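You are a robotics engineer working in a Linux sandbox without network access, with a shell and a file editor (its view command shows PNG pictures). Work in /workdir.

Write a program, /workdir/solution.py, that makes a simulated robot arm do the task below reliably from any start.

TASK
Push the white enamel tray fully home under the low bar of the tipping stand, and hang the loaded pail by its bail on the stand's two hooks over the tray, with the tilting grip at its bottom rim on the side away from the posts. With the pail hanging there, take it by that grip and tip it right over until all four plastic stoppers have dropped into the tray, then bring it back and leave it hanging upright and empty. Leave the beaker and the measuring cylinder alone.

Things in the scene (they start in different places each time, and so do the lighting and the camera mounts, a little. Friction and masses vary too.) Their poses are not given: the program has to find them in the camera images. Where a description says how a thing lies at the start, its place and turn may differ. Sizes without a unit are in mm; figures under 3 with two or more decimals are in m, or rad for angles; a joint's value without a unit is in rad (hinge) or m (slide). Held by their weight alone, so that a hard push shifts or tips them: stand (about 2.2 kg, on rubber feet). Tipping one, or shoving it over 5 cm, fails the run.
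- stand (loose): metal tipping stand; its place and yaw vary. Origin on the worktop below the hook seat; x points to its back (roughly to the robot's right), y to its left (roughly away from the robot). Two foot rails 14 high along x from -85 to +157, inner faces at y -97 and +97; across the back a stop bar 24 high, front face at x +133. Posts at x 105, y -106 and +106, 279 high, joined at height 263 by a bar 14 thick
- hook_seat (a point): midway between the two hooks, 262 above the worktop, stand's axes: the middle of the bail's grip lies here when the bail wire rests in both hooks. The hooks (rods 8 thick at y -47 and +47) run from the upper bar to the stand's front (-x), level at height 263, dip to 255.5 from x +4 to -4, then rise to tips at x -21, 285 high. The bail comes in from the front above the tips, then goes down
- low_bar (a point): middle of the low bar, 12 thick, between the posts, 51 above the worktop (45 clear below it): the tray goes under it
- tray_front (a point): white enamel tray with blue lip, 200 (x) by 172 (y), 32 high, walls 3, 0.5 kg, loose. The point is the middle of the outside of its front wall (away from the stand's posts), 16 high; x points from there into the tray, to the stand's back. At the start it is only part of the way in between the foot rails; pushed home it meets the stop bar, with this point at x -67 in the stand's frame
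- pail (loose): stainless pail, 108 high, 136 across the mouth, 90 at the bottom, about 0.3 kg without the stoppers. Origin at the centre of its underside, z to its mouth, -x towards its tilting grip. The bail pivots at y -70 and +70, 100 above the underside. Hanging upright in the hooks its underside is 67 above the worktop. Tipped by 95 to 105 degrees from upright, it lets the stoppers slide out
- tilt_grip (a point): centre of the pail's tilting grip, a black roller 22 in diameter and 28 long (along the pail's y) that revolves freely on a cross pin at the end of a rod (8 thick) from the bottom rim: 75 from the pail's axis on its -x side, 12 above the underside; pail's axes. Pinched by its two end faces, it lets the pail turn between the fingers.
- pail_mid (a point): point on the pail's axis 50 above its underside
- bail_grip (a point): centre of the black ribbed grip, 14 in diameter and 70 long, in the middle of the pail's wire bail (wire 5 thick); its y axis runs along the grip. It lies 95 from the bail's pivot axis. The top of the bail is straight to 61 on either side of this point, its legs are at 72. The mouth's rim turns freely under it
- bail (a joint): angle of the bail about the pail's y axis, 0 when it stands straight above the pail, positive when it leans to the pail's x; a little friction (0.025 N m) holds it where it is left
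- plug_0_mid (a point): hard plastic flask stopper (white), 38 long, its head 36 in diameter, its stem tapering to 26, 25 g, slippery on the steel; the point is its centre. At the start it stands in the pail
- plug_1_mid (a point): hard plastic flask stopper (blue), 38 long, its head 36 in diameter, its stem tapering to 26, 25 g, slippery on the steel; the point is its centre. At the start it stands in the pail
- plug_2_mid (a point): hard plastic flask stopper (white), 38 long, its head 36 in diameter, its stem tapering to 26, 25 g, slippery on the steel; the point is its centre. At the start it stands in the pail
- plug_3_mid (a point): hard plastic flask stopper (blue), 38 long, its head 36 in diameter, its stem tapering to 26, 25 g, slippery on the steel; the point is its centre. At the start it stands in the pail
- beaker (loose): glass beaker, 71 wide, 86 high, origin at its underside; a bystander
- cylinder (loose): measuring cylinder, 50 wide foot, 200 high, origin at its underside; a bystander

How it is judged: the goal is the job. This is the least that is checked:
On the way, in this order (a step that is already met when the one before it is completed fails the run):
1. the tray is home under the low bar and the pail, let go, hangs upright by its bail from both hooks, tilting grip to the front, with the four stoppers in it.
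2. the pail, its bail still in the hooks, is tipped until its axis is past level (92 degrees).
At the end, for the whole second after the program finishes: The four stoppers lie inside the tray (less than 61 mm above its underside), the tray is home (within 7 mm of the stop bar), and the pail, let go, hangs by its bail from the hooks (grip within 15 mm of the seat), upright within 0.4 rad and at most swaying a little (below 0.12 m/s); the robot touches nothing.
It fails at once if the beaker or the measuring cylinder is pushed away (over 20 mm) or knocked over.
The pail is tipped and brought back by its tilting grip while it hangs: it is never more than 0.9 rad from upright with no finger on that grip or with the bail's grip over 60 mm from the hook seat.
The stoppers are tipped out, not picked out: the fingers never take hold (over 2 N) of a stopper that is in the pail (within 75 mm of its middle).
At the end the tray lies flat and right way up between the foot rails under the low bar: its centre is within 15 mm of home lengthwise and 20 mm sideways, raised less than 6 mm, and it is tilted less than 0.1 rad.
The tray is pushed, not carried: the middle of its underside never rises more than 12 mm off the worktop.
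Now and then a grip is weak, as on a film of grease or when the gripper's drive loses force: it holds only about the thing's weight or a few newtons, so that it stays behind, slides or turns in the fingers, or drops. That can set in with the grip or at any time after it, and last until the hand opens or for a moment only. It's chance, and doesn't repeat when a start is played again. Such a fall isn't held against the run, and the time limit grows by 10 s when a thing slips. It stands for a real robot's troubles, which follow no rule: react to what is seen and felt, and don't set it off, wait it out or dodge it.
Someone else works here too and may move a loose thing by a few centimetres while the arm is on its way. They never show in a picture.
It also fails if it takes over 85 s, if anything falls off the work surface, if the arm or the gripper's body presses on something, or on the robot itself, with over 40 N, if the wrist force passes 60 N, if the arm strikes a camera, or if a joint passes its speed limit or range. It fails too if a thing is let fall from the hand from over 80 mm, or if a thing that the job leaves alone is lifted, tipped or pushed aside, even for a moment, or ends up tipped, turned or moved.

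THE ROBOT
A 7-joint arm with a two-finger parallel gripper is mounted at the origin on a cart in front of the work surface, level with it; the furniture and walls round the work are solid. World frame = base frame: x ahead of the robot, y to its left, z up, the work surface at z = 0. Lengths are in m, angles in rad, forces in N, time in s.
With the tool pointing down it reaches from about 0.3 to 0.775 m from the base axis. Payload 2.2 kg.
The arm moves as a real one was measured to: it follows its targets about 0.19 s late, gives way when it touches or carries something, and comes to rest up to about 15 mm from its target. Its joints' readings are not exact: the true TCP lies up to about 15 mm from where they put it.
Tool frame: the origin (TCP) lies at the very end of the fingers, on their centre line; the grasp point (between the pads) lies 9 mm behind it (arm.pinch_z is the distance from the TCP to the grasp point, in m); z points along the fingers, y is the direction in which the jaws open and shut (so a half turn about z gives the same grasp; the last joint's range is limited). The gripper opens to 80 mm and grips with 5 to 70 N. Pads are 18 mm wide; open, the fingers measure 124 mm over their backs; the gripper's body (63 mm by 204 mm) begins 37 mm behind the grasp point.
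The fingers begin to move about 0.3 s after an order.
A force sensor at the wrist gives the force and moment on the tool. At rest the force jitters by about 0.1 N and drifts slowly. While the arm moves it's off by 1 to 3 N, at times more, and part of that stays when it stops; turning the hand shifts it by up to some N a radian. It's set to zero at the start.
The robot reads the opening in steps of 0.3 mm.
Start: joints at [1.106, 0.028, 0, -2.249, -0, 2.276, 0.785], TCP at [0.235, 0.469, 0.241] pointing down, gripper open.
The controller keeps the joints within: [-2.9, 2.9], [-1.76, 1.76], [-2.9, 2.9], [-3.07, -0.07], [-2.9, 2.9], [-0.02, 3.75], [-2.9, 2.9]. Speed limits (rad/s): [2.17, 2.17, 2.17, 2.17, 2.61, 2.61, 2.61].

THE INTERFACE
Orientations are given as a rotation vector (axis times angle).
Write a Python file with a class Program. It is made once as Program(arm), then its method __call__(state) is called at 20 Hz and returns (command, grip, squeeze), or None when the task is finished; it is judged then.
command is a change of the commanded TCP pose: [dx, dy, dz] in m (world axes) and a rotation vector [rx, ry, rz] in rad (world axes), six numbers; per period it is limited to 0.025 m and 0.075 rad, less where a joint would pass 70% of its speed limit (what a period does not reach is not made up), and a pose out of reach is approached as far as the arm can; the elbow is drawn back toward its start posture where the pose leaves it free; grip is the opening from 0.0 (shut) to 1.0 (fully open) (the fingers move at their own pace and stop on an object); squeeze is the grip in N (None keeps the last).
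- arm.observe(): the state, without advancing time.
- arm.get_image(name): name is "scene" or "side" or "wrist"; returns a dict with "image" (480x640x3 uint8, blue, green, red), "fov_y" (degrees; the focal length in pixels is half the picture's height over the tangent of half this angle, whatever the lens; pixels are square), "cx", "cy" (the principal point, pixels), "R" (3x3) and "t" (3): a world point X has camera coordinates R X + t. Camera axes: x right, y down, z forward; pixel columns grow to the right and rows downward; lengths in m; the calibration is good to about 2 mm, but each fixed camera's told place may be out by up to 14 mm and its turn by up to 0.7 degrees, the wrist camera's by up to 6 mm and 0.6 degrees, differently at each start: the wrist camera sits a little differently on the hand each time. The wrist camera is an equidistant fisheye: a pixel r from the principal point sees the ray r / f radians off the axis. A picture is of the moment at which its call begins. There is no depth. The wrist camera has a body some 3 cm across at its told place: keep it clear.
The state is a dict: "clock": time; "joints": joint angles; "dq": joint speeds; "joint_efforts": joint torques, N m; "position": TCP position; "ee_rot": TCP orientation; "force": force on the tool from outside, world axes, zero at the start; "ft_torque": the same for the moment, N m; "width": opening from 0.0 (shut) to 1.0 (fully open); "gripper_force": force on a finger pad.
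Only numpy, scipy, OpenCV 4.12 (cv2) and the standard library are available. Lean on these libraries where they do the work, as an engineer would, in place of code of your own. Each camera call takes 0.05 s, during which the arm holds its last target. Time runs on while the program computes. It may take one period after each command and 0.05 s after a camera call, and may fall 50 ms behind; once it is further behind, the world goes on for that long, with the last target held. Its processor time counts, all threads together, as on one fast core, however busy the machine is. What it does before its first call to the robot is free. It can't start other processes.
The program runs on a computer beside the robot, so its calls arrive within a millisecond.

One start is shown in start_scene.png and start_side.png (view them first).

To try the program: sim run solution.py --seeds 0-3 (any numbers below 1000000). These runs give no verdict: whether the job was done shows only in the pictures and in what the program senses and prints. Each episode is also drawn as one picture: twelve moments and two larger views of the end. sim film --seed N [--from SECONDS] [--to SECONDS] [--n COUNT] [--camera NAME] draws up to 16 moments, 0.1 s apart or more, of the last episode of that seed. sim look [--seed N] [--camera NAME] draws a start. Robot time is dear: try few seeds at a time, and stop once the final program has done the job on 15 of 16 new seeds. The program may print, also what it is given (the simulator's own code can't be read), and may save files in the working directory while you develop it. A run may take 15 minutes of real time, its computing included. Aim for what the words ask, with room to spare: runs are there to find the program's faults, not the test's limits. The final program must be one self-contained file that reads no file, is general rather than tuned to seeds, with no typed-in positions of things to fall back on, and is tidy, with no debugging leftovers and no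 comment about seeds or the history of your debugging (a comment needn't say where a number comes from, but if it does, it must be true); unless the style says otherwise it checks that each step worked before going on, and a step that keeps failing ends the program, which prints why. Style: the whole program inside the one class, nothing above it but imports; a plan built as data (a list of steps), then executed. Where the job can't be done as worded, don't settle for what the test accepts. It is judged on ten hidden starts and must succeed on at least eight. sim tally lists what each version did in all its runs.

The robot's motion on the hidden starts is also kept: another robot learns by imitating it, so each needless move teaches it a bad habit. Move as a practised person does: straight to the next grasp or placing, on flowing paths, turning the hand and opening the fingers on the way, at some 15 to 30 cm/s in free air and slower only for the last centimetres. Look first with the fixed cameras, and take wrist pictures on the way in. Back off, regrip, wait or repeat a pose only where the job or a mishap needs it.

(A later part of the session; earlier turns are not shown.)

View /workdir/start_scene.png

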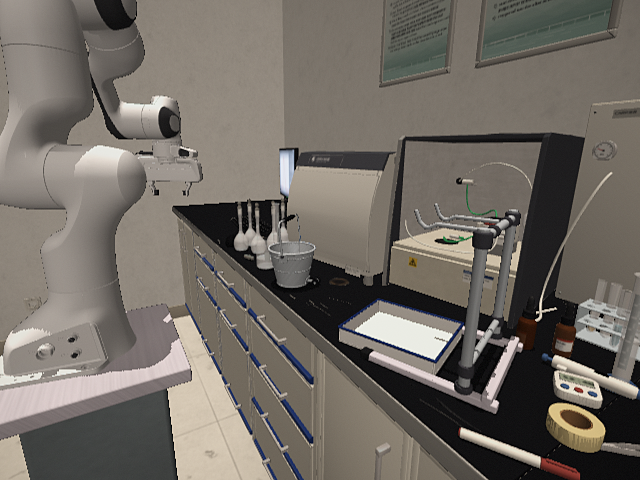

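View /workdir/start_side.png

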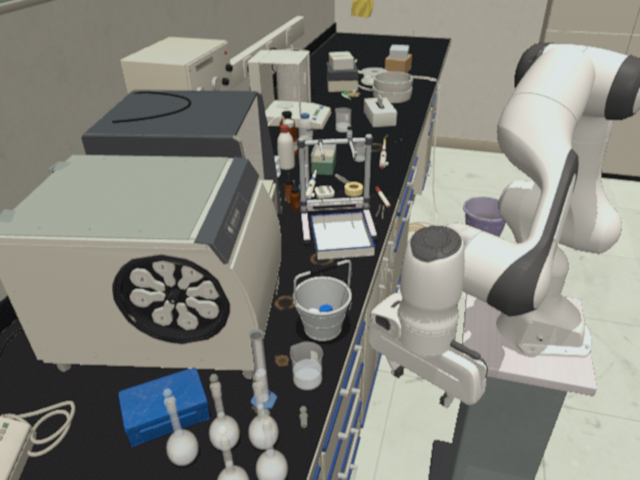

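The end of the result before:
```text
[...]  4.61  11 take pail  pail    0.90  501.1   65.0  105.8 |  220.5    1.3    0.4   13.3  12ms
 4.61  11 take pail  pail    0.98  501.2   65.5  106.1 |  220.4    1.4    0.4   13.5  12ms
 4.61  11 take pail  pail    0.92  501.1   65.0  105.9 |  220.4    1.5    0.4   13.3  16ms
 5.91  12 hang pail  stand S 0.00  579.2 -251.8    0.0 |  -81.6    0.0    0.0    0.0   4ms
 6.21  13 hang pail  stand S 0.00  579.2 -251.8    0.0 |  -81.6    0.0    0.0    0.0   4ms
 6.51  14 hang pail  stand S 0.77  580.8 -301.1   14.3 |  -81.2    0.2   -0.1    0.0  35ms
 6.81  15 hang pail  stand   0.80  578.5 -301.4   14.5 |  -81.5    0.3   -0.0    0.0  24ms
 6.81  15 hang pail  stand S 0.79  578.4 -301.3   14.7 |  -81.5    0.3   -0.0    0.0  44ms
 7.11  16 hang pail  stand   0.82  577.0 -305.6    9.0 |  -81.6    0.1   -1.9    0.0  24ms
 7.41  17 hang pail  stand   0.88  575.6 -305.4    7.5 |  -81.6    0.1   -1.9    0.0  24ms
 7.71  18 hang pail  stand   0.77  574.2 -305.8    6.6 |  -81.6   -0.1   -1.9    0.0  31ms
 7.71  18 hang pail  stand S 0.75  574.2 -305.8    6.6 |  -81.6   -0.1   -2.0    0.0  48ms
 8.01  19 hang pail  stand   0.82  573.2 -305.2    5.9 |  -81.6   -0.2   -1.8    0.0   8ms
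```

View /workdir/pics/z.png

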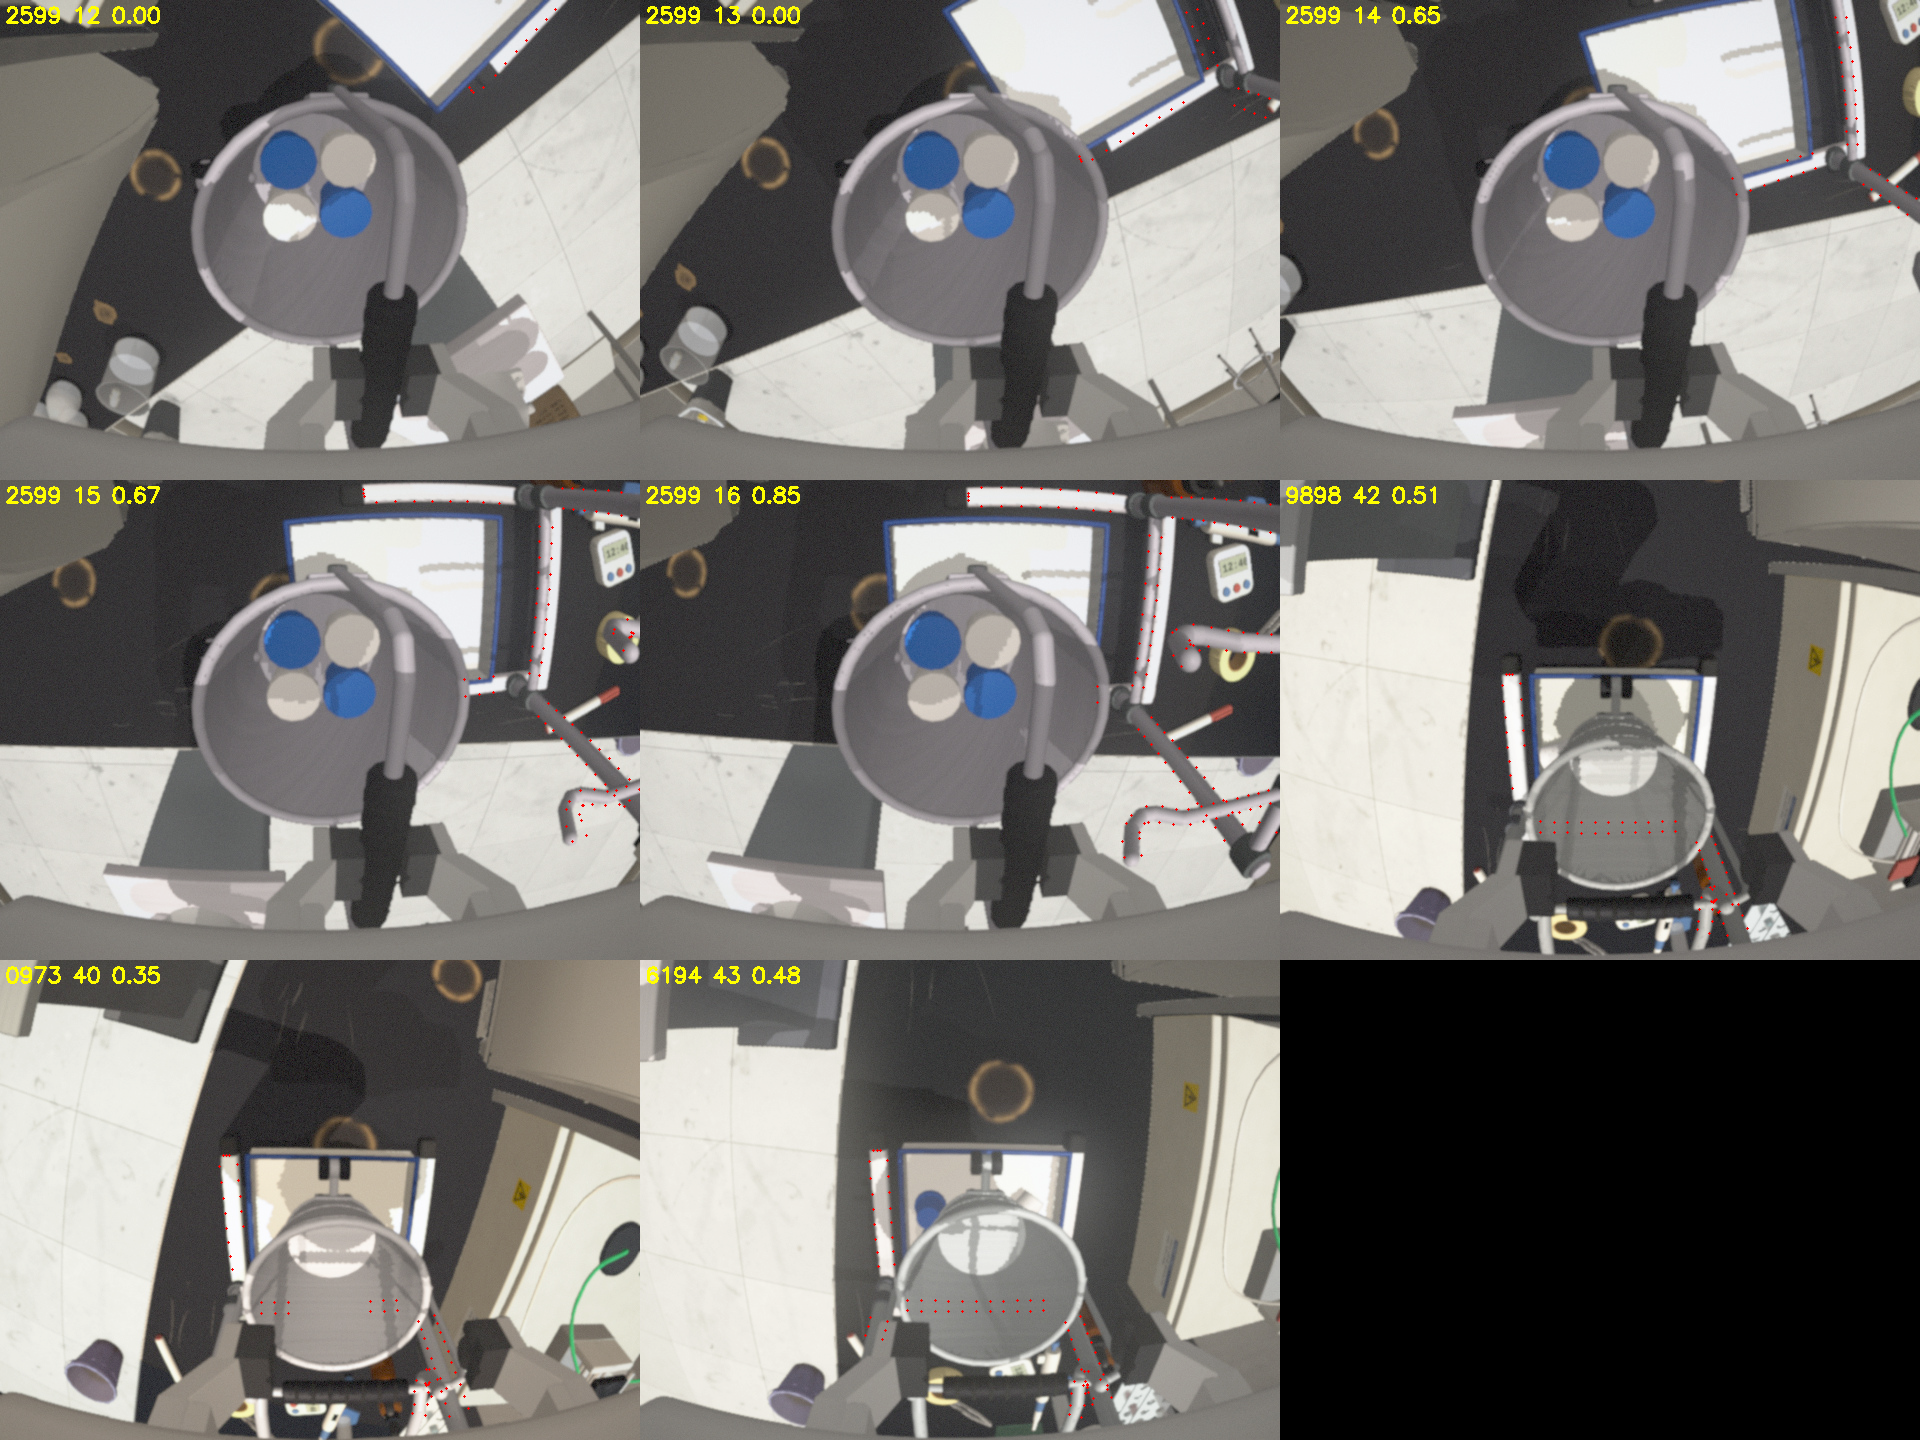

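```bash
cd /workdir && cat -n solution.py
```

```bash
cd /workdir && cat dev/dbg.py dev/an.py dev/ed.py dev/sumy.py dev/ends.py; ls dev data | head -100; sim tally
```

```text
     1	from collections import Counter, deque
     2	from types import SimpleNamespace
     3	
     4	import cv2
     5	import numpy as np
     6	from scipy.spatial.transform import Rotation
     7	
     8	
     9	class Program:
    10	    """Hangs the pail on the stand, pushes the tray home under it, and tips the stoppers into the tray.
    11	
    12	    The pail is hung before the tray is pushed, because it may stand where the hand must be to push.
    13	    Things are found by fitting their outlines to edges: first in the fixed cameras, then in wrist
    14	    pictures taken on the way in, which also cancel the error of the arm's own readings.
    15	    """
    16	
    17	    PERIOD, LAG = 0.05, 0.22                    # s: control period, and how late the arm follows
    18	    LINKS = ((0, 0.333, 0), (0, 0, -1), (0, 0.316, 1), (0.0825, 0, 1), (-0.0825, 0.384, -1), (0, 0, 1), (0.088, 0, 1))
    19	    STICTION = np.array([3.5, 8, 5, 7.5, 11, 12, 12]) / 1e3     # rad by which each joint trails its target
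    20	    EXTRA_LAG = np.array([0, 30, 0, 35, 40, 50, 40]) / 1e3      # s by which each joint is later than LAG
    21	    FAST, ACCELERATION = 0.28, 0.8              # m/s, m/s^2
    22	    METRIC = np.array([1, 1, 1, 0.21, 0.21, 0.21])   # a radian of turn counts as 0.21 m of travel
    23	    BUMP, TOUCH = 18.0, 6.0                     # N: more than any step needs; a jolt on the way to a grasp
    24	    TRIES = 4                                   # failures of one step that end the program
    25	    BENCH = ((0.55, -0.05), (0.2, 0.4))         # middle and half size of the area searched
    26	
    27	    SEAT = np.array([0, 0, 0.262])              # stand's frame
    28	    TRAY_HOME = -0.067                          # stand's frame
    29	    BAIL = np.array([0, 0, 0.095])              # the bail's grip, from its pivot
    30	    ROLLER = np.array([-0.075, 0, -0.088])      # the tilting grip, from the bail's pivot
    31	    LEAN = 0.66                                 # hand's pitch at the tray and at the tilting grip
    32	    TIP = np.radians(102)                       # pail's angle for pouring
    33	    SWING = 0.32                                # bail's angle then, which keeps it drawn into the hooks
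    34	    AJAR = 0.75                                 # finger opening between grasps
    35	
    36	    class Mishap(Exception):
    37	        """A step did not work; `resume` may name the step to go on from."""
    38	
    39	        def __init__(self, reason, resume=None):
    40	            super().__init__(reason)
    41	            self.resume = resume
    42	
    43	    def __init__(self, arm):
    44	        cv2.setNumThreads(0)
    45	        self.arm = arm
    46	        self.random = np.random.default_rng(0)
    47	        self.poses, self.seen_at = {}, {}
    48	        self.goal = self.mount = self.looking = self.held_width = None
    49	        self.velocity, self.trim, self.slack, self.rates = np.zeros(6), np.zeros(6), np.zeros(7), np.zeros(7)
    50	        self.history, self.forces = deque(maxlen=20), deque(maxlen=6)
    51	        self.grip, self.squeeze = 1.0, 40.0
    52	        self.next_look, self.calm = 0.0, 0
    53	        self.pressing = self.wary = self.tray_home = self.poured = self.swinging = False
    54	
    55	        def step(name, action, recover, needed=lambda: True):
    56	            return SimpleNamespace(name=name, action=action, recover=recover, needed=needed)
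    57	
    58	        self.plan = [
    59	            step("survey", self.survey, self.pause),
    60	            step("take pail", self.take_pail, self.find_pail_again),
    61	            step("hang pail", self.hang_pail, self.back_out_of_hooks),
    62	            step("push tray", self.push_tray, self.stand_off, lambda: not self.tray_home),
    63	            step("pinch grip", self.pinch_grip, self.stand_off, lambda: not self.poured),
    64	            step("tip pail", self.tip_pail, self.stand_off, lambda: not self.poured),
    65	            step("bring back", self.bring_back, self.stand_off, lambda: self.held_width is not None),
    66	            step("withdraw", self.withdraw, self.stay),
    67	        ]
    68	        self.run = self.execute()
    69	
    70	    def __call__(self, state):
    71	        self.sense(state)
    72	        try:
    73	            next(self.run)
    74	        except StopIteration:
    75	            return None
    76	        return self.servo(), self.grip, self.squeeze
    77	
    78	    def execute(self):
    79	        """Work through the plan. Steps are generators that yield once a period and check their own result."""
    80	        names = [step.name for step in self.plan]
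    81	        failures, index = Counter(), 0
    82	        while index < len(self.plan):
    83	            step = self.plan[index]
    84	            try:
    85	                for _ in step.action() if step.needed() else ():
    86	                    yield
    87	                    self.keep_watch()
    88	                index += 1
    89	            except self.Mishap as mishap:
    90	                failures[step.name] += 1
    91	                print(f"{self.clock:.1f} s, {step.name}: {mishap}")
    92	                self.halt()
    93	                try:
    94	                    resume = yield from step.recover()
    95	                    if failures[step.name] >= self.TRIES:
    96	                        raise self.Mishap(f"'{step.name}' keeps failing: {mishap}")
    97	                except self.Mishap as fatal:
    98	                    print(f"Giving up: {fatal}")
    99	                    return
   100	                index = names.index(mishap.resume or resume or step.name)
   101	
   102	    # ------------------------------------------------------------------ the steps
   103	
   104	    def survey(self):
   105	        """Find everything in the fixed cameras."""
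   106	        if self.calibrate_wrist() < 0.4:
   107	            raise self.Mishap("the wrist camera does not see the finger pads")
   108	        views = [self.take("side"), self.take("scene")]
   109	        stands, misfit = self.locate(views, self.stand_outline, np.r_[self.BENCH[0], 0, -np.pi / 2, 0, 0, 0],
   110	                                     np.r_[self.BENCH[1], 0, 0.6, 0, 0, 0], 4000)
   111	        if misfit > 2.5:
   112	            raise self.Mishap("the stand is not to be seen")
   113	        stand = self.poses["stand"] = np.mean(stands, 0)
   114	        between_rails = np.r_[self.point(stand, (self.TRAY_HOME - 0.06, 0, 0)), stand[3:]]
   115	        trays, _ = self.locate([self.blueness(view) for view in views[::-1]], self.tray_outline, between_rails,
   116	                               [0.05, 0.08, 0, 0.12, 0, 0, 0], 400)
   117	        self.poses["tray"] = np.mean(trays, 0)
   118	        self.poses["pail"] = self.locate_pail(views)
   119	        yield
   120	
   121	    def take_pail(self):
   122	        """Come down on the bail's grip with the jaws across it, and close."""
   123	        if abs(self.poses["pail"][6]) > 1.0:
   124	            raise self.Mishap("the bail lies too far over to be taken from above")
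   125	        self.grip, self.grasp, self.calm = self.AJAR, None, 0
   126	        self.seen_at.clear()
   127	        self.looking, self.wary = self.look_at_standing_pail, True
   128	        yield from self.travel([(self.funnel(self.bail_grasp, np.array([0, 0, 0.095]), "bail"), self.FAST, 0)])
   129	        yield from self.close_on(0.014, "bail")
   130	        self.note_hold()
   131	
   132	    def hang_pail(self):
   133	        """Lift the pail, turn it on the way, pass the bail over the hooks' tips and seat it."""
   134	        pail = self.poses["pail"]
   135	        x, _, z = self.local(self.poses["stand"], pail[:3] + self.BAIL) - self.SEAT
   136	        under_hooks = x > -0.075 and z < -0.02
   137	        lift = self.carrying(pail[:3] + self.BAIL + (0, 0, 0.04 if under_hooks else 0.055), pail[3], self.goal[3])
   138	        route = [(lambda: lift, 0.2, 0.006 if under_hooks else 0.03)] if z < 0.03 else []
   139	        if under_hooks:
   140	            route.append((lambda: self.hanging_at(-0.085, z + 0.04), 0.15, 0.015))
   141	        if under_hooks or x < -0.04:
   142	            route.append((self.funnel(lambda: self.hanging_at(-0.085, 0.048), np.zeros(3), "stand"), self.FAST, 0.03))
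   143	        route.append((self.funnel(lambda: self.hanging_at(0, 0.004), np.array([0, 0, 0.042]), "stand", 4.0), 0.15, 0.012))
   144	        self.seen_at.pop("stand", None)
   145	        self.looking = self.look_while_carrying
   146	        yield from self.travel(route, 0.05)
   147	        self.looking, loaded = None, np.mean(self.forces, 0)
   148	        if not (yield from self.press(lambda: self.hanging_at(0, -0.012), np.array([0, 0, -1]), loaded, 2.5, 0.018)):
   149	            raise self.Mishap("the hooks did not take the pail's weight")
   150	        yield from self.let_go()
   151	        self.pressing = False
   152	        above = self.goal + (0, 0, 0.045, 0, 0, 0)
   153	        yield from self.travel([(lambda: above, 0.15, 0.025)], 0.15)
   154	        self.check_hanging()
   155	
   156	    def push_tray(self):
   157	        """Swing down in front of the tray and push it with both fingertips until it meets the stop bar."""
   158	        def pushing_at(x, y=0.0, rise=0.0):
   159	            """The leading edges of the leaning fingertips, 12.5 mm ahead of the grasp point, at x."""
   160	            return self.in_front((x - 0.0125, y, 0.02 + rise + self.tray_in_stand()[2]))
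   161	
   162	        def before_tray():
   163	            x, y, _ = self.tray_in_stand()
   164	            return pushing_at(x - 0.022, y / 2)
   165	
   166	        self.seen_at.pop("tray", None)
   167	        self.looking, self.calm, self.wary = self.look_at_tray, 0, True
   168	        yield from self.swing_to_front()
   169	        yield from self.travel([(self.funnel(before_tray, np.array([0, 0, 0.1]), "tray"), self.FAST, 0.01)], 0.06)
   170	        self.looking, self.wary = None, False
   171	        yield from self.travel([(lambda: pushing_at(self.TRAY_HOME), 0.11, 0.008)], 0.04)
   172	        along, sliding = self.turn(self.poses["stand"])[:, 0], np.mean(self.forces, 0)
   173	        if not (yield from self.press(lambda: pushing_at(self.TRAY_HOME + 0.026), along, sliding, 5, 0.026)):
   174	            raise self.Mishap("the tray did not meet the stop bar")
   175	        stand, (_, y, z) = self.poses["stand"], self.tray_in_stand()
   176	        x = self.TRAY_HOME + (self.hand - pushing_at(self.TRAY_HOME))[:3] @ along
   177	        self.poses["tray"] = np.r_[self.point(stand, (x, y, z)), stand[3:]]
   178	        if x < self.TRAY_HOME - 0.008:
   179	            raise self.Mishap(f"the tray stuck {1e3 * (self.TRAY_HOME - x):.0f} mm short of the stop bar")
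   180	        self.poses["stand"] = stand + np.r_[(x - self.TRAY_HOME) * along, 0, 0, 0, 0]
   181	        yield from self.travel([(lambda: pushing_at(self.TRAY_HOME - 0.035, rise=0.02), 0.16, 0.018)])
   182	        self.pressing = False
   183	        yield from self.travel([(lambda: pushing_at(self.TRAY_HOME - 0.035, rise=0.08), 0.18, 0.025)], 0.1)
   184	        self.tray_home = True
   185	
   186	    def tray_in_stand(self):
   187	        return self.local(self.poses["stand"], self.poses["tray"][:3])
   188	
   189	    def pinch_grip(self):
   190	        """Pinch the tilting grip by its end faces once the pail is still."""
   191	        def at_roller():
   192	            return self.in_front(self.local(self.poses["stand"], self.point(self.poses["pail"], self.ROLLER)))
   193	
   194	        self.seen_at.pop("pail", None)
   195	        self.looking, self.grip, self.calm = self.look_at_tilting_grip, self.AJAR, -3 * self.swinging
   196	        yield from self.swing_to_front()
   197	        away = self.turn(self.poses["stand"]) @ (-0.035, 0, 0.018)
   198	        yield from self.travel([(self.funnel(at_roller, away, "pail", 2.5), 0.2, 0)], patience=18)
   199	        self.looking, self.swinging = None, False
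   200	        if self.tray_in_stand()[0] < self.TRAY_HOME - 0.007:
   201	            self.tray_home = False
   202	            raise self.Mishap("the tray is not home", "push tray")
   203	        yield from self.close_on(0.028, "tilting grip")
   204	        self.arc = SimpleNamespace(angle=0.0, slip=np.zeros(3), start=self.local(self.poses["stand"], self.goal[:3]))
   205	
   206	    def tip_pail(self):
   207	        """Raise the grip on its arc until the pail is past level, and let the stoppers slide out."""
   208	        self.looking, end = self.look_at_tipped_pail, self.TIP
   209	        for _ in range(3):
   210	            yield from self.follow_arc(end, 0.25)
   211	            since = self.clock
   212	            yield from self.pause(0.8)
   213	            short = self.TIP - (self.poses["pail"][5] - self.poses["stand"][5])
   214	            if self.seen_at["pail"] < since or short < 0.07:
   215	                break
   216	            end += min(short, 0.08)
   217	        self.poured = True
   218	
   219	    def bring_back(self):
   220	        """Lower the grip on the same arc to where the pail hangs by itself, and let go."""
   221	        yield from self.follow_arc(0.0, 1.4)
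   222	        self.looking = None
   223	        yield from self.let_go()
   224	
   225	    def withdraw(self):
   226	        """Draw the hand away and up, and look down into the pail from there."""
   227	        route = [(lambda: self.in_front((-0.125, 0, 0.12)), self.FAST, 0.035),
   228	                 (lambda: self.in_front((-0.135, 0, 0.27), 0.25), self.FAST, 0.05),
   229	                 (lambda: self.in_front((-0.07, 0, 0.325), 0), self.FAST, 0.004)]
   230	        yield from self.travel([leg for leg in route[:2] if leg[0]()[2] > self.goal[2]] + route[2:], 0)
   231	        self.calm, until = -3 * self.swinging, self.clock + 15
   232	        while self.swinging and self.calm < 0 and self.clock < until:
   233	            self.look_at_hooks()
   234	            yield from self.pause(0.2)
   235	        self.swinging = False
   236	        view = self.check_hanging()
   237	        if self.track_tray(view, True) and self.tray_in_stand()[0] < self.TRAY_HOME - 0.006:
   238	            self.tray_home = False
   239	            raise self.Mishap("the tray has left the stop bar", "push tray")
   240	        if self.foreign_area(view) > 60:
   241	            self.poured = False
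   242	            raise self.Mishap("a stopper is still in the pail", "pinch grip")
   243	
   244	    def check_hanging(self):
   245	        """See from above that the bail lies in the hooks' seat; returns the picture."""
   246	        for _ in range(3):
   247	            self.seen_at.pop("pail", None)
   248	            view = self.look_at_hooks()
   249	            grip = self.local(self.poses["stand"], self.point(self.poses["pail"], self.BAIL, 6))
< truncated lines 250-795 >
...2.subtract(view.image[..., 0], view.image[..., 2]) * np.float32(1.5))
   796	
   797	    def shaded(self, view, plane):
   798	        grey = cv2.GaussianBlur(plane, (0, 0), 0.8)
   799	        return SimpleNamespace(**{**vars(view), "grey": grey, "slope": cv2.merge(self.gradients(grey)), "maps": None})
   800	
   801	    @staticmethod
   802	    def gradients(grey):
   803	        return cv2.Sobel(grey, cv2.CV_32F, 1, 0), cv2.Sobel(grey, cv2.CV_32F, 0, 1)
   804	
   805	    def distance_maps(self, view):
   806	        """Distance to the nearest edge for 12 directions of brightening, then for 12 of either sense."""
   807	        if view.maps is None:
   808	            gx, gy = self.gradients(cv2.resize(view.grey, (320, 240), interpolation=cv2.INTER_AREA)
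   809	                                    if view.wrist else view.grey)
   810	            v, u = np.nonzero(cv2.Canny(gx.astype(np.int16), gy.astype(np.int16), 20, 45, L2gradient=True))
   811	            sector = np.arctan2(gy[v, u], gx[v, u]) * 6 / np.pi
   812	            maps = []
   813	            for k in range(12):
   814	                clear = np.ones(gx.shape, np.uint8)
   815	                near = np.abs((sector - k + 6) % 12 - 6) < 0.9
   816	                clear[v[near], u[near]] = 0
   817	                maps.append(cv2.distanceTransform(clear, cv2.DIST_L1, 3, dstType=cv2.CV_8U))
   818	            view.maps = np.array(maps + [np.minimum(maps[k], maps[k - 6]) for k in range(12)])
   819	        return view.maps
   820	
   821	    @staticmethod
   822	    def pixels(view, x, y, z):
   823	        """Pixel column and row of points in camera coordinates."""
   824	        if view.wrist:
   825	            off_axis = np.sqrt(x * x + y * y) + 1e-9
   826	            scale = np.arctan2(off_axis, z) / off_axis
   827	        else:
   828	            scale = 1 / np.maximum(z, 1e-3)
   829	        scale *= float(view.focal)
   830	        return x * scale + float(view.centre[0]), y * scale + float(view.centre[1])
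   831	
   832	    def project(self, view, world):
   833	        return self.pixels(view, *view.turn @ (world - view.eye).T)
   834	
   835	    def draw(self, view, rows, poses, kind=np.float64):
   836	        """Pixels (u, v) and left normals (nu, nv) of an outline, one line of them for each pose."""
   837	        poses = np.atleast_2d(poses)
   838	        turns = np.concatenate([view.turn @ self.turn(poses, k) for k in (5, 6)], 2).astype(kind)
   839	        turns = np.ascontiguousarray(turns.transpose(1, 0, 2))
   840	        on_bail = rows[:, 8:]
   841	        place, along = (turns @ np.c_[w * (1 - on_bail), w * on_bail].T.astype(kind)
   842	                        for w in (rows[:, :3], rows[:, 3:6]))
   843	        place += (view.turn @ (poses[:, :3] - view.eye).T).astype(kind)[..., None]
   844	        right = np.array([place[i - 2] * along[i - 1] - place[i - 1] * along[i - 2] for i in range(3)])
   845	        place += right * (rows[:, 6].astype(kind) / np.sqrt((right * right).sum(0) + 1e-12))
   846	        u, v = self.pixels(view, *place)
   847	        du, dv = self.pixels(view, *(place + 1e-3 * along))
   848	        du, dv = du - u, dv - v
   849	        length = np.sqrt(du * du + dv * dv) + 1e-9
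   850	        return u, v, dv / length, -du / length
   851	
   852	    def behind_pail(self, pail, rays, margin):
   853	        x, y, z = np.moveaxis(self.local(pail, rays), -1, 0)
   854	        return ((z > -100e-3) & (z < 7e-3) & (np.hypot(x, y) < 0.0663 + 0.213 * z + margin)).any(-1)
   855	
   856	    def in_sight(self, view, world, name, pose):
   857	        """Which points of the named thing are in the picture and not behind the pail, tray or hand."""
   858	        u, v = self.project(view, world)
   859	        seen = (u > 6) & (u < 634) & (v > 6) & (v < 474)
   860	        if name == "pads":
   861	            return seen
   862	        sight = view.eye - world
   863	        reach = np.linalg.norm(sight, axis=1)[:, None]
   864	        rays = world[:, None] + sight[:, None] * np.minimum(np.geomspace(0.005, 0.45, 28) / reach, 1)[..., None]
   865	        if name == "pail":
   866	            seen &= ~self.behind_pail(pose, rays, -0.002)
   867	        elif "pail" in self.poses:
   868	            seen &= ~self.behind_pail(self.poses["pail"], rays, 0.005)
   869	        if name == "stand" and "tray" in self.poses:
   870	            inside = np.abs(self.local(self.poses["tray"], rays) - (0.1, 0, 0.015)) < (0.102, 0.088, 0.02)
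   871	            seen &= ~inside.all(-1).any(-1)
   872	        if view.hand is not None:
   873	            eye, far = self.local(view.hand, view.eye), self.local(view.hand, world)
   874	            _, y, z = (eye + (far - eye) * (eye[0] / np.maximum(eye[0] - far[:, :1], 1e-3))).T
   875	            beside = np.abs(y) - self.opening / 2
   876	            finger = (z > -0.021) & (beside > -0.003) & (beside < 0.016 + 0.7 * np.maximum(z + 0.009, 0))
   877	            seen &= ~((far[:, 0] < 0.01) & (finger | (z > 0.024)))
   878	        return seen
   879	
   880	    def outline(self, view, name, model, pose):
   881	        """The part of a model's outline that the camera can see at this pose."""
   882	        rows = model(1e3 * self.local(pose, view.eye))
   883	        world = np.where(rows[:, 8:] > 0, self.point(pose, rows[:, :3], 6), self.point(pose, rows[:, :3]))
   884	        return rows[self.in_sight(view, world, name, pose)]
   885	
   886	    # ------------------------------------------------------------------ matching outlines
   887	
   888	    def edge_distance(self, view, rows, poses):
   889	        """Mean distance from an outline to edges that run the same way, for each pose."""
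   890	        maps = self.distance_maps(view)
   891	        zoom = maps.shape[2] / 640
   892	        u, v, nu, nv = self.draw(view, rows, poses, np.float32)
   893	        sector = np.arctan2(nv, nu) * np.float32(6 / np.pi) + np.float32(12.5 + 6 * (rows[:, 7] < 0))
   894	        distance = maps[sector.astype(int) % 12 + 12 * (rows[:, 7] == 0),
   895	                        ((v + 0.5) * zoom).astype(int).clip(0, maps.shape[1] - 1),
   896	                        ((u + 0.5) * zoom).astype(int).clip(0, maps.shape[2] - 1)]
   897	        return np.minimum(distance, 7).mean(1)
   898	
   899	    def search(self, view, rows, pose, span, count):
   900	        """Best pose within pose +- span and its edge distance, by a random search that closes in.
   901	
   902	        The span gives a reach for each entry of the pose, or is a table of directions to search along.
   903	        """
   904	        rows = rows[np.linspace(0, len(rows) - 1, min(len(rows), 90)).astype(int)]
   905	        ways = np.array(span) if np.ndim(span) == 2 else np.diag(span)[np.nonzero(span)]
   906	        tries = pose + self.random.uniform(-1, 1, (count, len(ways))) @ ways
   907	        tries[0] = pose
   908	        step = 1.5 / count ** (1 / np.clip(len(ways), 2, 4))
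   909	        for _ in range(4):
   910	            cost = self.edge_distance(view, rows, tries)
   911	            best = tries[np.argsort(cost)[:10]]
   912	            tries = np.vstack([best, np.repeat(best, 14, 0) + self.random.normal(0, step, (140, len(ways))) @ ways])
   913	            step *= 0.6
   914	        return best[0], cost.min()
   915	
   916	    def nearest_edges(self, view, rows, drawn, windows):
   917	        """Offset in pixels from each drawn sample to the likeliest edge along its normal, and whether there is one."""
   918	        u, v, nu, nv = (line[0, :, None] for line in drawn)
   919	        offsets = np.arange(-int(windows.max()) - 1, int(windows.max()) + 2)
   920	        slope = cv2.remap(view.slope, np.float32(u + nu * offsets), np.float32(v + nv * offsets), cv2.INTER_LINEAR)
   921	        across, along = slope[..., 0] * nu + slope[..., 1] * nv, slope[..., 0] * nv - slope[..., 1] * nu
   922	        across = np.where(rows[:, 7:8] == 0, np.abs(across), across * rows[:, 7:8])
   923	        before, at, after = across[:, :-2], across[:, 1:-1], across[:, 2:]
   924	        far = np.abs(offsets[1:-1]) / windows[:, None]
   925	        peak = (at >= before) & (at > after) & (at > 14) & (at > 2 * np.abs(along[:, 1:-1])) & (far <= 1)
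   926	        pick = np.arange(len(rows)), (peak * np.sqrt(np.abs(at)) * np.exp(-far ** 2)).argmax(1)
   927	        between = (after - before)[pick] / (2 * np.maximum((2 * at - before - after)[pick], 1e-3))
   928	        return offsets[1:-1][pick[1]] + between, peak[pick]
   929	
   930	    def refine(self, view, rows, pose, prior, spread):
   931	        """Robust least-squares fit to the nearest edges. Returns the pose and which samples lie on an edge."""
   932	        weight = 1 / np.maximum(spread, 1e-6)
   933	        nudges = np.vstack([np.zeros(7), 1e-5 * np.eye(7)])
   934	        nearness = np.clip(0.22 / np.linalg.norm(self.point(pose, rows[:, :3]) - view.eye, axis=1), 1, 2.5)
   935	        for window in (8, 6, 4, 3, 2.5) if view.wrist else (3, 2, 2):
   936	            u, v, nu, nv = drawn = self.draw(view, rows, pose + nudges)
   937	            miss, found = self.nearest_edges(view, rows, drawn, window * nearness)
   938	            miss = miss / nearness
   939	            jacobian = ((u[1:] - u[0]) * nu[0] + (v[1:] - v[0]) * nv[0]).T / (1e-5 * nearness[:, None])
   940	            change = np.zeros(7)
   941	            for _ in range(3):
   942	                trust = 0.3 * found / (1 + ((miss - jacobian @ change) / (0.6 * window)) ** 2) ** 2
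   943	                change = np.linalg.solve(jacobian.T * trust @ jacobian + np.diag(weight ** 2),
   944	                                         jacobian.T @ (trust * miss) + weight ** 2 * (prior - pose))
   945	            pose = pose + change
   946	        return pose, found & (np.abs(miss - jacobian @ change) < 1.3)
   947	
   948	    def match(self, view, name, model, pose, span, spread, count=400):
   949	        """Find a thing near a pose. Returns its pose and the share of its outline found."""
   950	        rows = self.outline(view, name, model, pose)
   951	        if len(rows) < 30:
   952	            return pose, 0.0
   953	        rough = self.search(view, rows, pose, span, count)[0] if np.any(span) else pose
   954	        rows = self.outline(view, name, model, rough)
   955	        if len(rows) < 30:
   956	            return pose, 0.0
   957	        prior = np.where(np.abs(np.atleast_2d(span)).max(0) > spread, rough, pose)
   958	        fitted, on_edge = self.refine(view, rows, rough, prior, spread)
   959	        return fitted, on_edge.mean()
   960	
   961	    def calibrate_wrist(self):
   962	        """Find where the wrist camera really sits, from where it sees the finger pads."""
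   963	        hand, self.mount = self.hand, None
   964	        view = self.take("wrist")
   965	        told = self.local(hand, view.eye)
   966	        pads, share = self.match(view, "pads", self.pads_outline, np.r_[hand, 0],
   967	                                 [0.008] * 3 + [0] * 4, [0.005] * 3 + [0] * 4, 1500)
   968	        self.mount = SimpleNamespace(turn=view.turn @ self.turn(hand), told=told,
   969	                                     true=told - (share > 0.4) * self.local(hand, pads[:3]))
   970	        return share
   971	
   972	    def locate(self, views, model, pose, span, count):
   973	        """A thing's pose in each fixed camera (their told places differ), and the mean edge distance."""
   974	        def scan(view, start, reach, tries):
   975	            return self.search(view, model(1e3 * self.local(start, view.eye)), start, reach, tries)
   976	
   977	        near = np.minimum(span, [0.035, 0.035, 0, 0.1, 0, 0, 0])
   978	        options = []
   979	        for first in views * 2:
   980	            start = scan(first, pose, span, count)[0]
   981	            found = [scan(view, start, near * (0.4 if view is first else 1), 250) for view in views]
   982	            options.append(([p for p, _ in found], np.mean([cost for _, cost in found])))
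   983	            if options[-1][1] < 1.6:
   984	                break
   985	        return min(options, key=lambda option: option[1])
   986	
   987	    def grip_evidence(self, view, pail):
   988	        """How much more the tilting grip's bright rod shows on the pail's -x side than on its +x side."""
   989	        size = 2 * round(0.008 * view.focal / np.linalg.norm(pail[:3] - view.eye)) + 3
   990	        score = 0.0
   991	        for side in (-1, 1):
   992	            rod = self.point(pail, [(side * x, 0, -0.088) for x in np.arange(0.052, 0.088, 0.004)])
   993	            sight = (view.eye - rod) / np.linalg.norm(view.eye - rod, axis=1)[:, None]
   994	            rays = rod[:, None] + sight[:, None] * np.arange(-0.1, 0.2, 0.006)[:, None]
   995	            clear = self.in_sight(view, rod, "pail", pail) & ~self.behind_pail(pail, rays, 0.005)
   996	            for u, v in np.transpose(self.project(view, rod[clear])) if clear.any() else ():
   997	                patch = cv2.getRectSubPix(view.grey, (2 * size + 1, 2 * size + 1), (u, v))
   998	                thin = cv2.morphologyEx(patch, cv2.MORPH_TOPHAT, np.ones((size, size), np.uint8))
   999	                middle = slice(size - size // 4, size + size // 4 + 1)
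  1000	                score -= side * (min(thin[middle, middle].max(), 70) - 30) / 40
  1001	        return score
  1002	
  1003	    def locate_pail(self, views, last_yaw=None):
  1004	        """The pail standing on the worktop: first its body, then its bail, then which way it faces."""
  1005	        bodies, misfit = self.locate(views, self.body_outline, np.r_[self.BENCH[0], 0.1, np.zeros(4)],
  1006	                                     np.r_[self.BENCH[1], np.zeros(5)], 2500)
  1007	        if misfit > 2.4:
  1008	            raise self.Mishap("no upright pail is to be seen on the worktop")
  1009	        bodies = [self.match(view, "pail", self.body_outline, body, 0, [0.01, 0.01, 0.005, 0, 0, 0, 0])[0]
  1010	                  for view, body in zip(views, bodies)]
  1011	        if last_yaw is None:
  1012	            yaw, lean = np.meshgrid(np.arange(0, np.pi, 0.07), np.arange(-0.9, 0.91, 0.05))
  1013	        else:
  1014	            yaw, lean = np.meshgrid(last_yaw + np.arange(-0.9, 0.91, 0.06), np.arange(-2.2, 2.21, 0.05))
  1015	        turns = np.zeros((yaw.size, 7))
  1016	        turns[:, 3], turns[:, 6] = yaw.ravel(), lean.ravel()
  1017	        misfits = sum(self.edge_distance(view, self.bail_outline(None), body + turns) for view, body in zip(views, bodies))
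  1018	        bodies = [body + turns[misfits.argmin()] for body in bodies]
  1019	        pail = np.mean(bodies, 0)
  1020	        if last_yaw is None and sum(self.grip_evidence(view, body) for view, body in zip(views, bodies)) < 0:
  1021	            pail[3], pail[6] = pail[3] + np.pi, -pail[6]
  1022	        return pail
```

```text
import sys,pickle,time,os,copy
sys.path.insert(0,'/workdir')
import numpy as np, solution
class Arm:
    def __init__(s,a,o): s.a=a;s.o=o;s.pinch_z=a.pinch_z
    def observe(s): return s.a.observe()
    def get_image(s,n):
        r=s.a.get_image(n);s.o.shots.append((n,s.o.clock,r));return r
class Program(solution.Program):
    def __init__(s,arm):
        s.shots=[];s.log=[];s.fits=[];s.phase='';s.ev=[]
        super().__init__(Arm(arm,s))
        for st in s.plan: st.action=s.wrap(st.name,st.action);st.recover=s.wrap('REC '+st.name,st.recover)
    def wrap(s,n,f):
        def g():
            if n=='withdraw': s.arm.get_image('wrist');s.rel=len(s.shots)-1
            s.phase=n;s.ev.append('%s@%.1f'%(n,s.clock));return (yield from f())
        return g
    def match(s,view,name,model,pose,span,spread,count=400):
        t=time.process_time();r=super().match(view,name,model,pose,span,spread,count)
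        s.fits.append(dict(shot=[i for i,x in enumerate(s.shots) if x[2]['image'] is view.image][0],t=s.clock,phase=s.phase,name=name,model=model.__name__,guess=pose.copy(),span=span,spread=spread,pose=r[0].copy(),share=r[1],cpu=time.process_time()-t,poses=copy.deepcopy(s.poses),opening=s.opening,hand=view.hand))
        return r
    def __call__(s,st):
        try: r=super().__call__(st)
        except Exception:
            import traceback;traceback.print_exc(file=sys.stdout);r=None
        s.log.append(dict(st,goal=s.goal.copy(),hand=s.hand.copy(),trim=s.trim.copy(),phase=s.phase,poses=copy.deepcopy(s.poses),grip=s.grip))
        if r is None or st['clock']>82:
            for n in('scene','side','wrist'): s.arm.get_image(n)
            f='data/run_%d.pkl'%(time.time_ns()//10**6%10**8)
            q=np.array([l['joints'] for l in s.log])
            print(' '.join(s.ev));print(f,'q7 %.2f..%.2f'%(q[:,6].min(),q[:,6].max()))
            import cv2
            for x in s.shots: x[2]['image']=cv2.imencode('.jpg',x[2]['image'],[1,96,cv2.IMWRITE_JPEG_SAMPLING_FACTOR,cv2.IMWRITE_JPEG_SAMPLING_FACTOR_444])[1]
            pickle.dump(dict(shots=s.shots,log=s.log,fits=s.fits,mount=s.mount,rel=getattr(s,'rel',-1)),open(f,'wb'));return None
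        return r
import sys;sys.path.insert(0,'/workdir')
import pickle,glob,cv2,numpy as np,time
from types import SimpleNamespace
import solution
np.set_printoptions(precision=1,suppress=True,linewidth=190)
def load(k):
    f=sorted(glob.glob('/workdir/data/run_*%s.pkl'%k))[-1];D=pickle.load(open(f,'rb'))
    for x in D['shots']: x[2]['image']=cv2.imdecode(x[2]['image'],1)
    return D
def prog(D):
    s=solution.Program(SimpleNamespace(pinch_z=.0088));s.mount=D['mount'];s.goal=np.zeros(6);s.opening=.06;return s
def view(s,D,i):
    s.arm.get_image=lambda n:D['shots'][i][2];return s.take(D['shots'][i][0])
def over(s,v,items,k=1):
    im=cv2.resize((255*(v.image/255.)**.75).astype(np.uint8),None,fx=k,fy=k,interpolation=cv2.INTER_CUBIC)
    for name,model,p in items:
        rows=s.outline(v,name,model,p)
        if len(rows)==0: continue
        u,w,_,_=s.draw(v,rows,p)
        for a,b in zip(u[0],w[0]): cv2.circle(im,(int((a+.5)*k),int((b+.5)*k)),1,dict(stand=(0,0,255),tray=(0,255,0),pail=(255,0,255),pads=(0,0,255))[name],-1)
    return im
def tile(ims,n):
    ims=list(ims)
    while len(ims)%n: ims.append(ims[0]*0)
    return np.vstack([np.hstack(ims[i:i+n]) for i in range(0,len(ims),n)])
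def fmt(p): return '%6.1f %6.1f %6.1f | '%tuple(p[:3]*1e3)+' '.join('%6.1f'%a for a in np.degrees(p[3:]))
if __name__=='__main__':
    D=load(sys.argv[2]);s=prog(D);t0,t1=(map(float,sys.argv[3:5]) if len(sys.argv)>3 else (0,99))
    if 'f' in sys.argv[1]:
        for f in D['fits']:
            if t0<=f['t']<=t1: print('%5.2f %3d %-10s %-5s %s %.2f %s %3.0fms'%(f['t'],f['shot'],f['phase'],f['name'],'S' if np.any(f['span']) else ' ',f['share'],fmt(f['pose']),f['cpu']*1e3))
    if 'l' in sys.argv[1]:
        for l in D['log'][::int(sys.argv[5]) if len(sys.argv)>5 else 2]:
            if t0<=l['clock']<=t1 and 'stand' in l['poses']:
                S=l['poses']['stand'];print('%5.2f %-10s'%(l['clock'],l['phase']),'g',s.local(S,l['goal'][:3])*1e3,'h',s.local(S,l['hand'][:3])*1e3,np.degrees(l['hand'][3:]-l['goal'][3:]),'trim',l['trim'][:3]*1e3,'F',l['force']@s.turn(S),'w %.1f %.0f'%(l['width']*80,l['gripper_force']))
    if 'p' in sys.argv[1]:
        ims=[];idx=[i for i,x in enumerate(D['shots']) if t0<=x[1]<=t1 and x[0]=='wrist']
        if len(idx)>20: idx=[idx[int(j)] for j in np.linspace(0,len(idx)-1,20)]
        for i in idx:
            v=view(s,D,i);best={}
            for f in D['fits']:
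                if f['shot']==i and f['share']>=best.get(f['name'],f)['share']: best[f['name']]=f
            it=[]
            for f in best.values(): s.poses=f['poses'];s.opening=f['opening'];it.append((f['name'],getattr(s,f['model']),f['pose']))
            im=over(s,v,it,1 if len(idx)>6 else 1.4)
            cv2.putText(im,'%d t%.1f '%(i,D['shots'][i][1])+' '.join('%s %.2f'%(n,f['share']) for n,f in best.items()),(5,22),0,.7,(0,255,255),2);ims.append(im)
        im=tile(ims,4 if len(idx)>9 else 3 if len(idx)>4 else 2);k=min(1,2000/im.shape[1]);cv2.imwrite('/workdir/pics/z.png',cv2.resize(im,None,fx=k,fy=k,interpolation=cv2.INTER_AREA))
import re
class Ed:
    def __init__(s): s.t=open('/workdir/solution.py').read()
    def rep(s,a,b):
        assert s.t.count(a)==1,(s.t.count(a),a);s.t=s.t.replace(a,b)
    def fn(s,name,new):
        m=re.search(r'^(    @staticmethod\n)?    def %s\(.*?(?=^    (?:def |@|# ---)|\Z)'%name,s.t,re.S|re.M);assert m,name
        s.t=s.t[:m.start()]+(new.strip('\n')+'\n\n' if new else '')+s.t[m.end():]
    def save(s): open('/workdir/solution.py','w').write(s.t.rstrip()+'\n')
from an import *
for f in sorted(glob.glob('/workdir/data/run_*.pkl'))[-int(sys.argv[1]):]:
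    D=pickle.load(open(f,'rb'));s=prog(D);L=D['log'];F=D['fits'];o=f[-9:-4]
    def best(ph,name,model=None):
        b={}
        for x in F:
            if x['phase']==ph and x['name']==name and (model is None or x['model']==model) and x['share']>=b.get(x['shot'],x)['share']: b[x['shot']]=x
        return list(b.values())
    def area(x):
        sh=D['shots'][x['shot']][2]
        if sh['image'].ndim<3: sh['image']=cv2.imdecode(sh['image'],1)
        s.poses={'pail':x['pose']};return s.foreign_area(view(s,D,x['shot']))
    try:
        mn=lambda l:'%.2f/%.2f'%(min(x['share'] for x in l),l[-1]['share'])
        o+=' bail '+mn(best('take pail','pail','bail_outline'))+' stand '+mn(best('hang pail','stand')[1:])+' hung %.2f'%best('hang pail','pail')[-1]['share']
        x=best('hang pail','pail')[-1];st=best('hang pail','stand')[-1]['pose'];o+=' seat%s'%((s.local(st,s.point(x['pose'],s.BAIL,6))-s.SEAT)*1e3).round().astype(int)
        H=[l for l in L if l['phase']=='hang pail' and l['width']<.25];o+=' Fxy %.1f'%max(np.linalg.norm(l['force'][:2]) for l in H)
        P=[l for l in L if l['phase']=='push tray'];S=[l['poses']['stand'] for l in P];j=np.argmax([np.linalg.norm((a-b)[:3])*(l['hand'][2]<.045) for a,b,l in zip(S[1:],S,P)]);o+=' home%+.1f'%((S[j+1]-S[j])[:3]@s.turn(S[j])[:,0]*1e3)
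        r=best('pinch grip','pail');R=np.array([s.point(x['pose'],s.ROLLER) for x in r]);o+=' roller '+mn(r)+' ptp%.0f'%(np.ptp(R,axis=0).max()*1e3)
        t=best('tip pail','pail');x=t[-1];o+=' tip %.1f %.2f in%s'%(np.degrees(x['pose'][5]-x['poses']['stand'][5]),x['share'],(s.local(x['hand'],s.point(x['pose'],s.ROLLER))*1e3).round().astype(int))
        o+=' Fy %.1f'%max(abs(l['force']@s.turn(l['poses']['stand'])[:,1]) for l in L if l['phase'] in('tip pail','bring back'))
        x=best('withdraw','pail')[-1];st=L[-1]['poses']['stand'];o+=' end %.2f%s'%(x['share'],((s.local(st,s.point(x['pose'],s.BAIL,6))-s.SEAT)*1e3).round().astype(int))+' tray%s'%(s.local(st,L[-1]['poses']['tray'][:3])*1e3).round().astype(int)
        o+=' area %d/%d'%(area(best('hang pail','pail')[0]),area(x))
    except Exception as ex: o+=' ..'+repr(ex)
    print(o)
from an import *
ims=[]
for f in sorted(glob.glob('/workdir/data/run_*.pkl'))[-int(sys.argv[1]):]:
    k=f[-12:-4];D=load(k);S=D['shots'];s=prog(D);st=D['log'][-1]['poses']['stand']
    v=view(s,D,len(S)-3);u,w=s.project(v,s.point(st,[[.02,0,.12]]))
    a=cv2.resize(cv2.getRectSubPix(v.image,(220,220),(u[0],w[0])),(330,330));cv2.putText(a,k[-5:],(3,18),0,.6,(0,255,255),2)
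    v=view(s,D,len(S)-2);u,w=s.project(v,s.point(st,[[0,0,.1]]))
    ims.append(np.hstack([a,cv2.resize(S[D.get('rel',-1)][2]['image'][200:420,160:540],(330,330)),cv2.resize(S[-1][2]['image'][150:480,130:460],(330,330))]))
cv2.imwrite('/workdir/pics/ends.png',tile(ims,2))
data:
cap_1799218500644558144.pkl
cap_1799218501182791527.pkl
cap_1799218503516808308.pkl
cap_1799218503615555994.pkl
cap_1799218527656201864.pkl
cap_1799218527831763681.pkl
cap_1799218527891862071.pkl
cap_1799218529172752671.pkl
cap_1799218537568704577.pkl
cap_1799218539431992727.pkl
cap_1799218539535176475.pkl
cap_1799218539581125955.pkl
cap_1799218546592140320.pkl
cap_1799218549060227692.pkl
cap_1799218550090478215.pkl
cap_1799218550192542006.pkl
old
reh_1799219289895205700.pkl
reh_1799219314251010017.pkl
run_22327135.pkl
run_22362599.pkl
run_22372934.pkl
run_22399898.pkl
run_22720973.pkl
run_22776194.pkl

dev:
an.py
cap.py
clear.py
coarse.py
dbg.py
dims.py
ed.py
ends.py
head.txt
kin.py
mont.py
p2.py
p3.py
p4.py
p5.py
patch1.py
reh.py
sumy.py
vis.txt
vt.py
z.py
version 1, dev/cap.py: 16 runs, on seeds 0-15; peak wrist force 0 N, highest fall 0 mm, largest shift of a thing to be left alone 0 mm
version 2, dev/reh.py: 2 runs, on seeds 1-2; peak wrist force 1 N, highest fall 0 mm, largest shift of a thing to be left alone 0 mm
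version 3, dev/dbg.py: 1 runs, on seeds 2; peak wrist force 27 N, highest fall 1 mm, largest shift of a thing to be left alone 0 mm
version 4, dev/dbg.py: 6 runs, on seeds 0-3,6; peak wrist force 17 N, highest fall 94 mm, largest shift of a thing to be left alone 0 mm
version 5, dev/dbg.py: 6 runs, on seeds 3-5,7-9; peak wrist force 14 N, highest fall 108 mm, largest shift of a thing to be left alone 0 mm
The program as it stands hasn't run.
```

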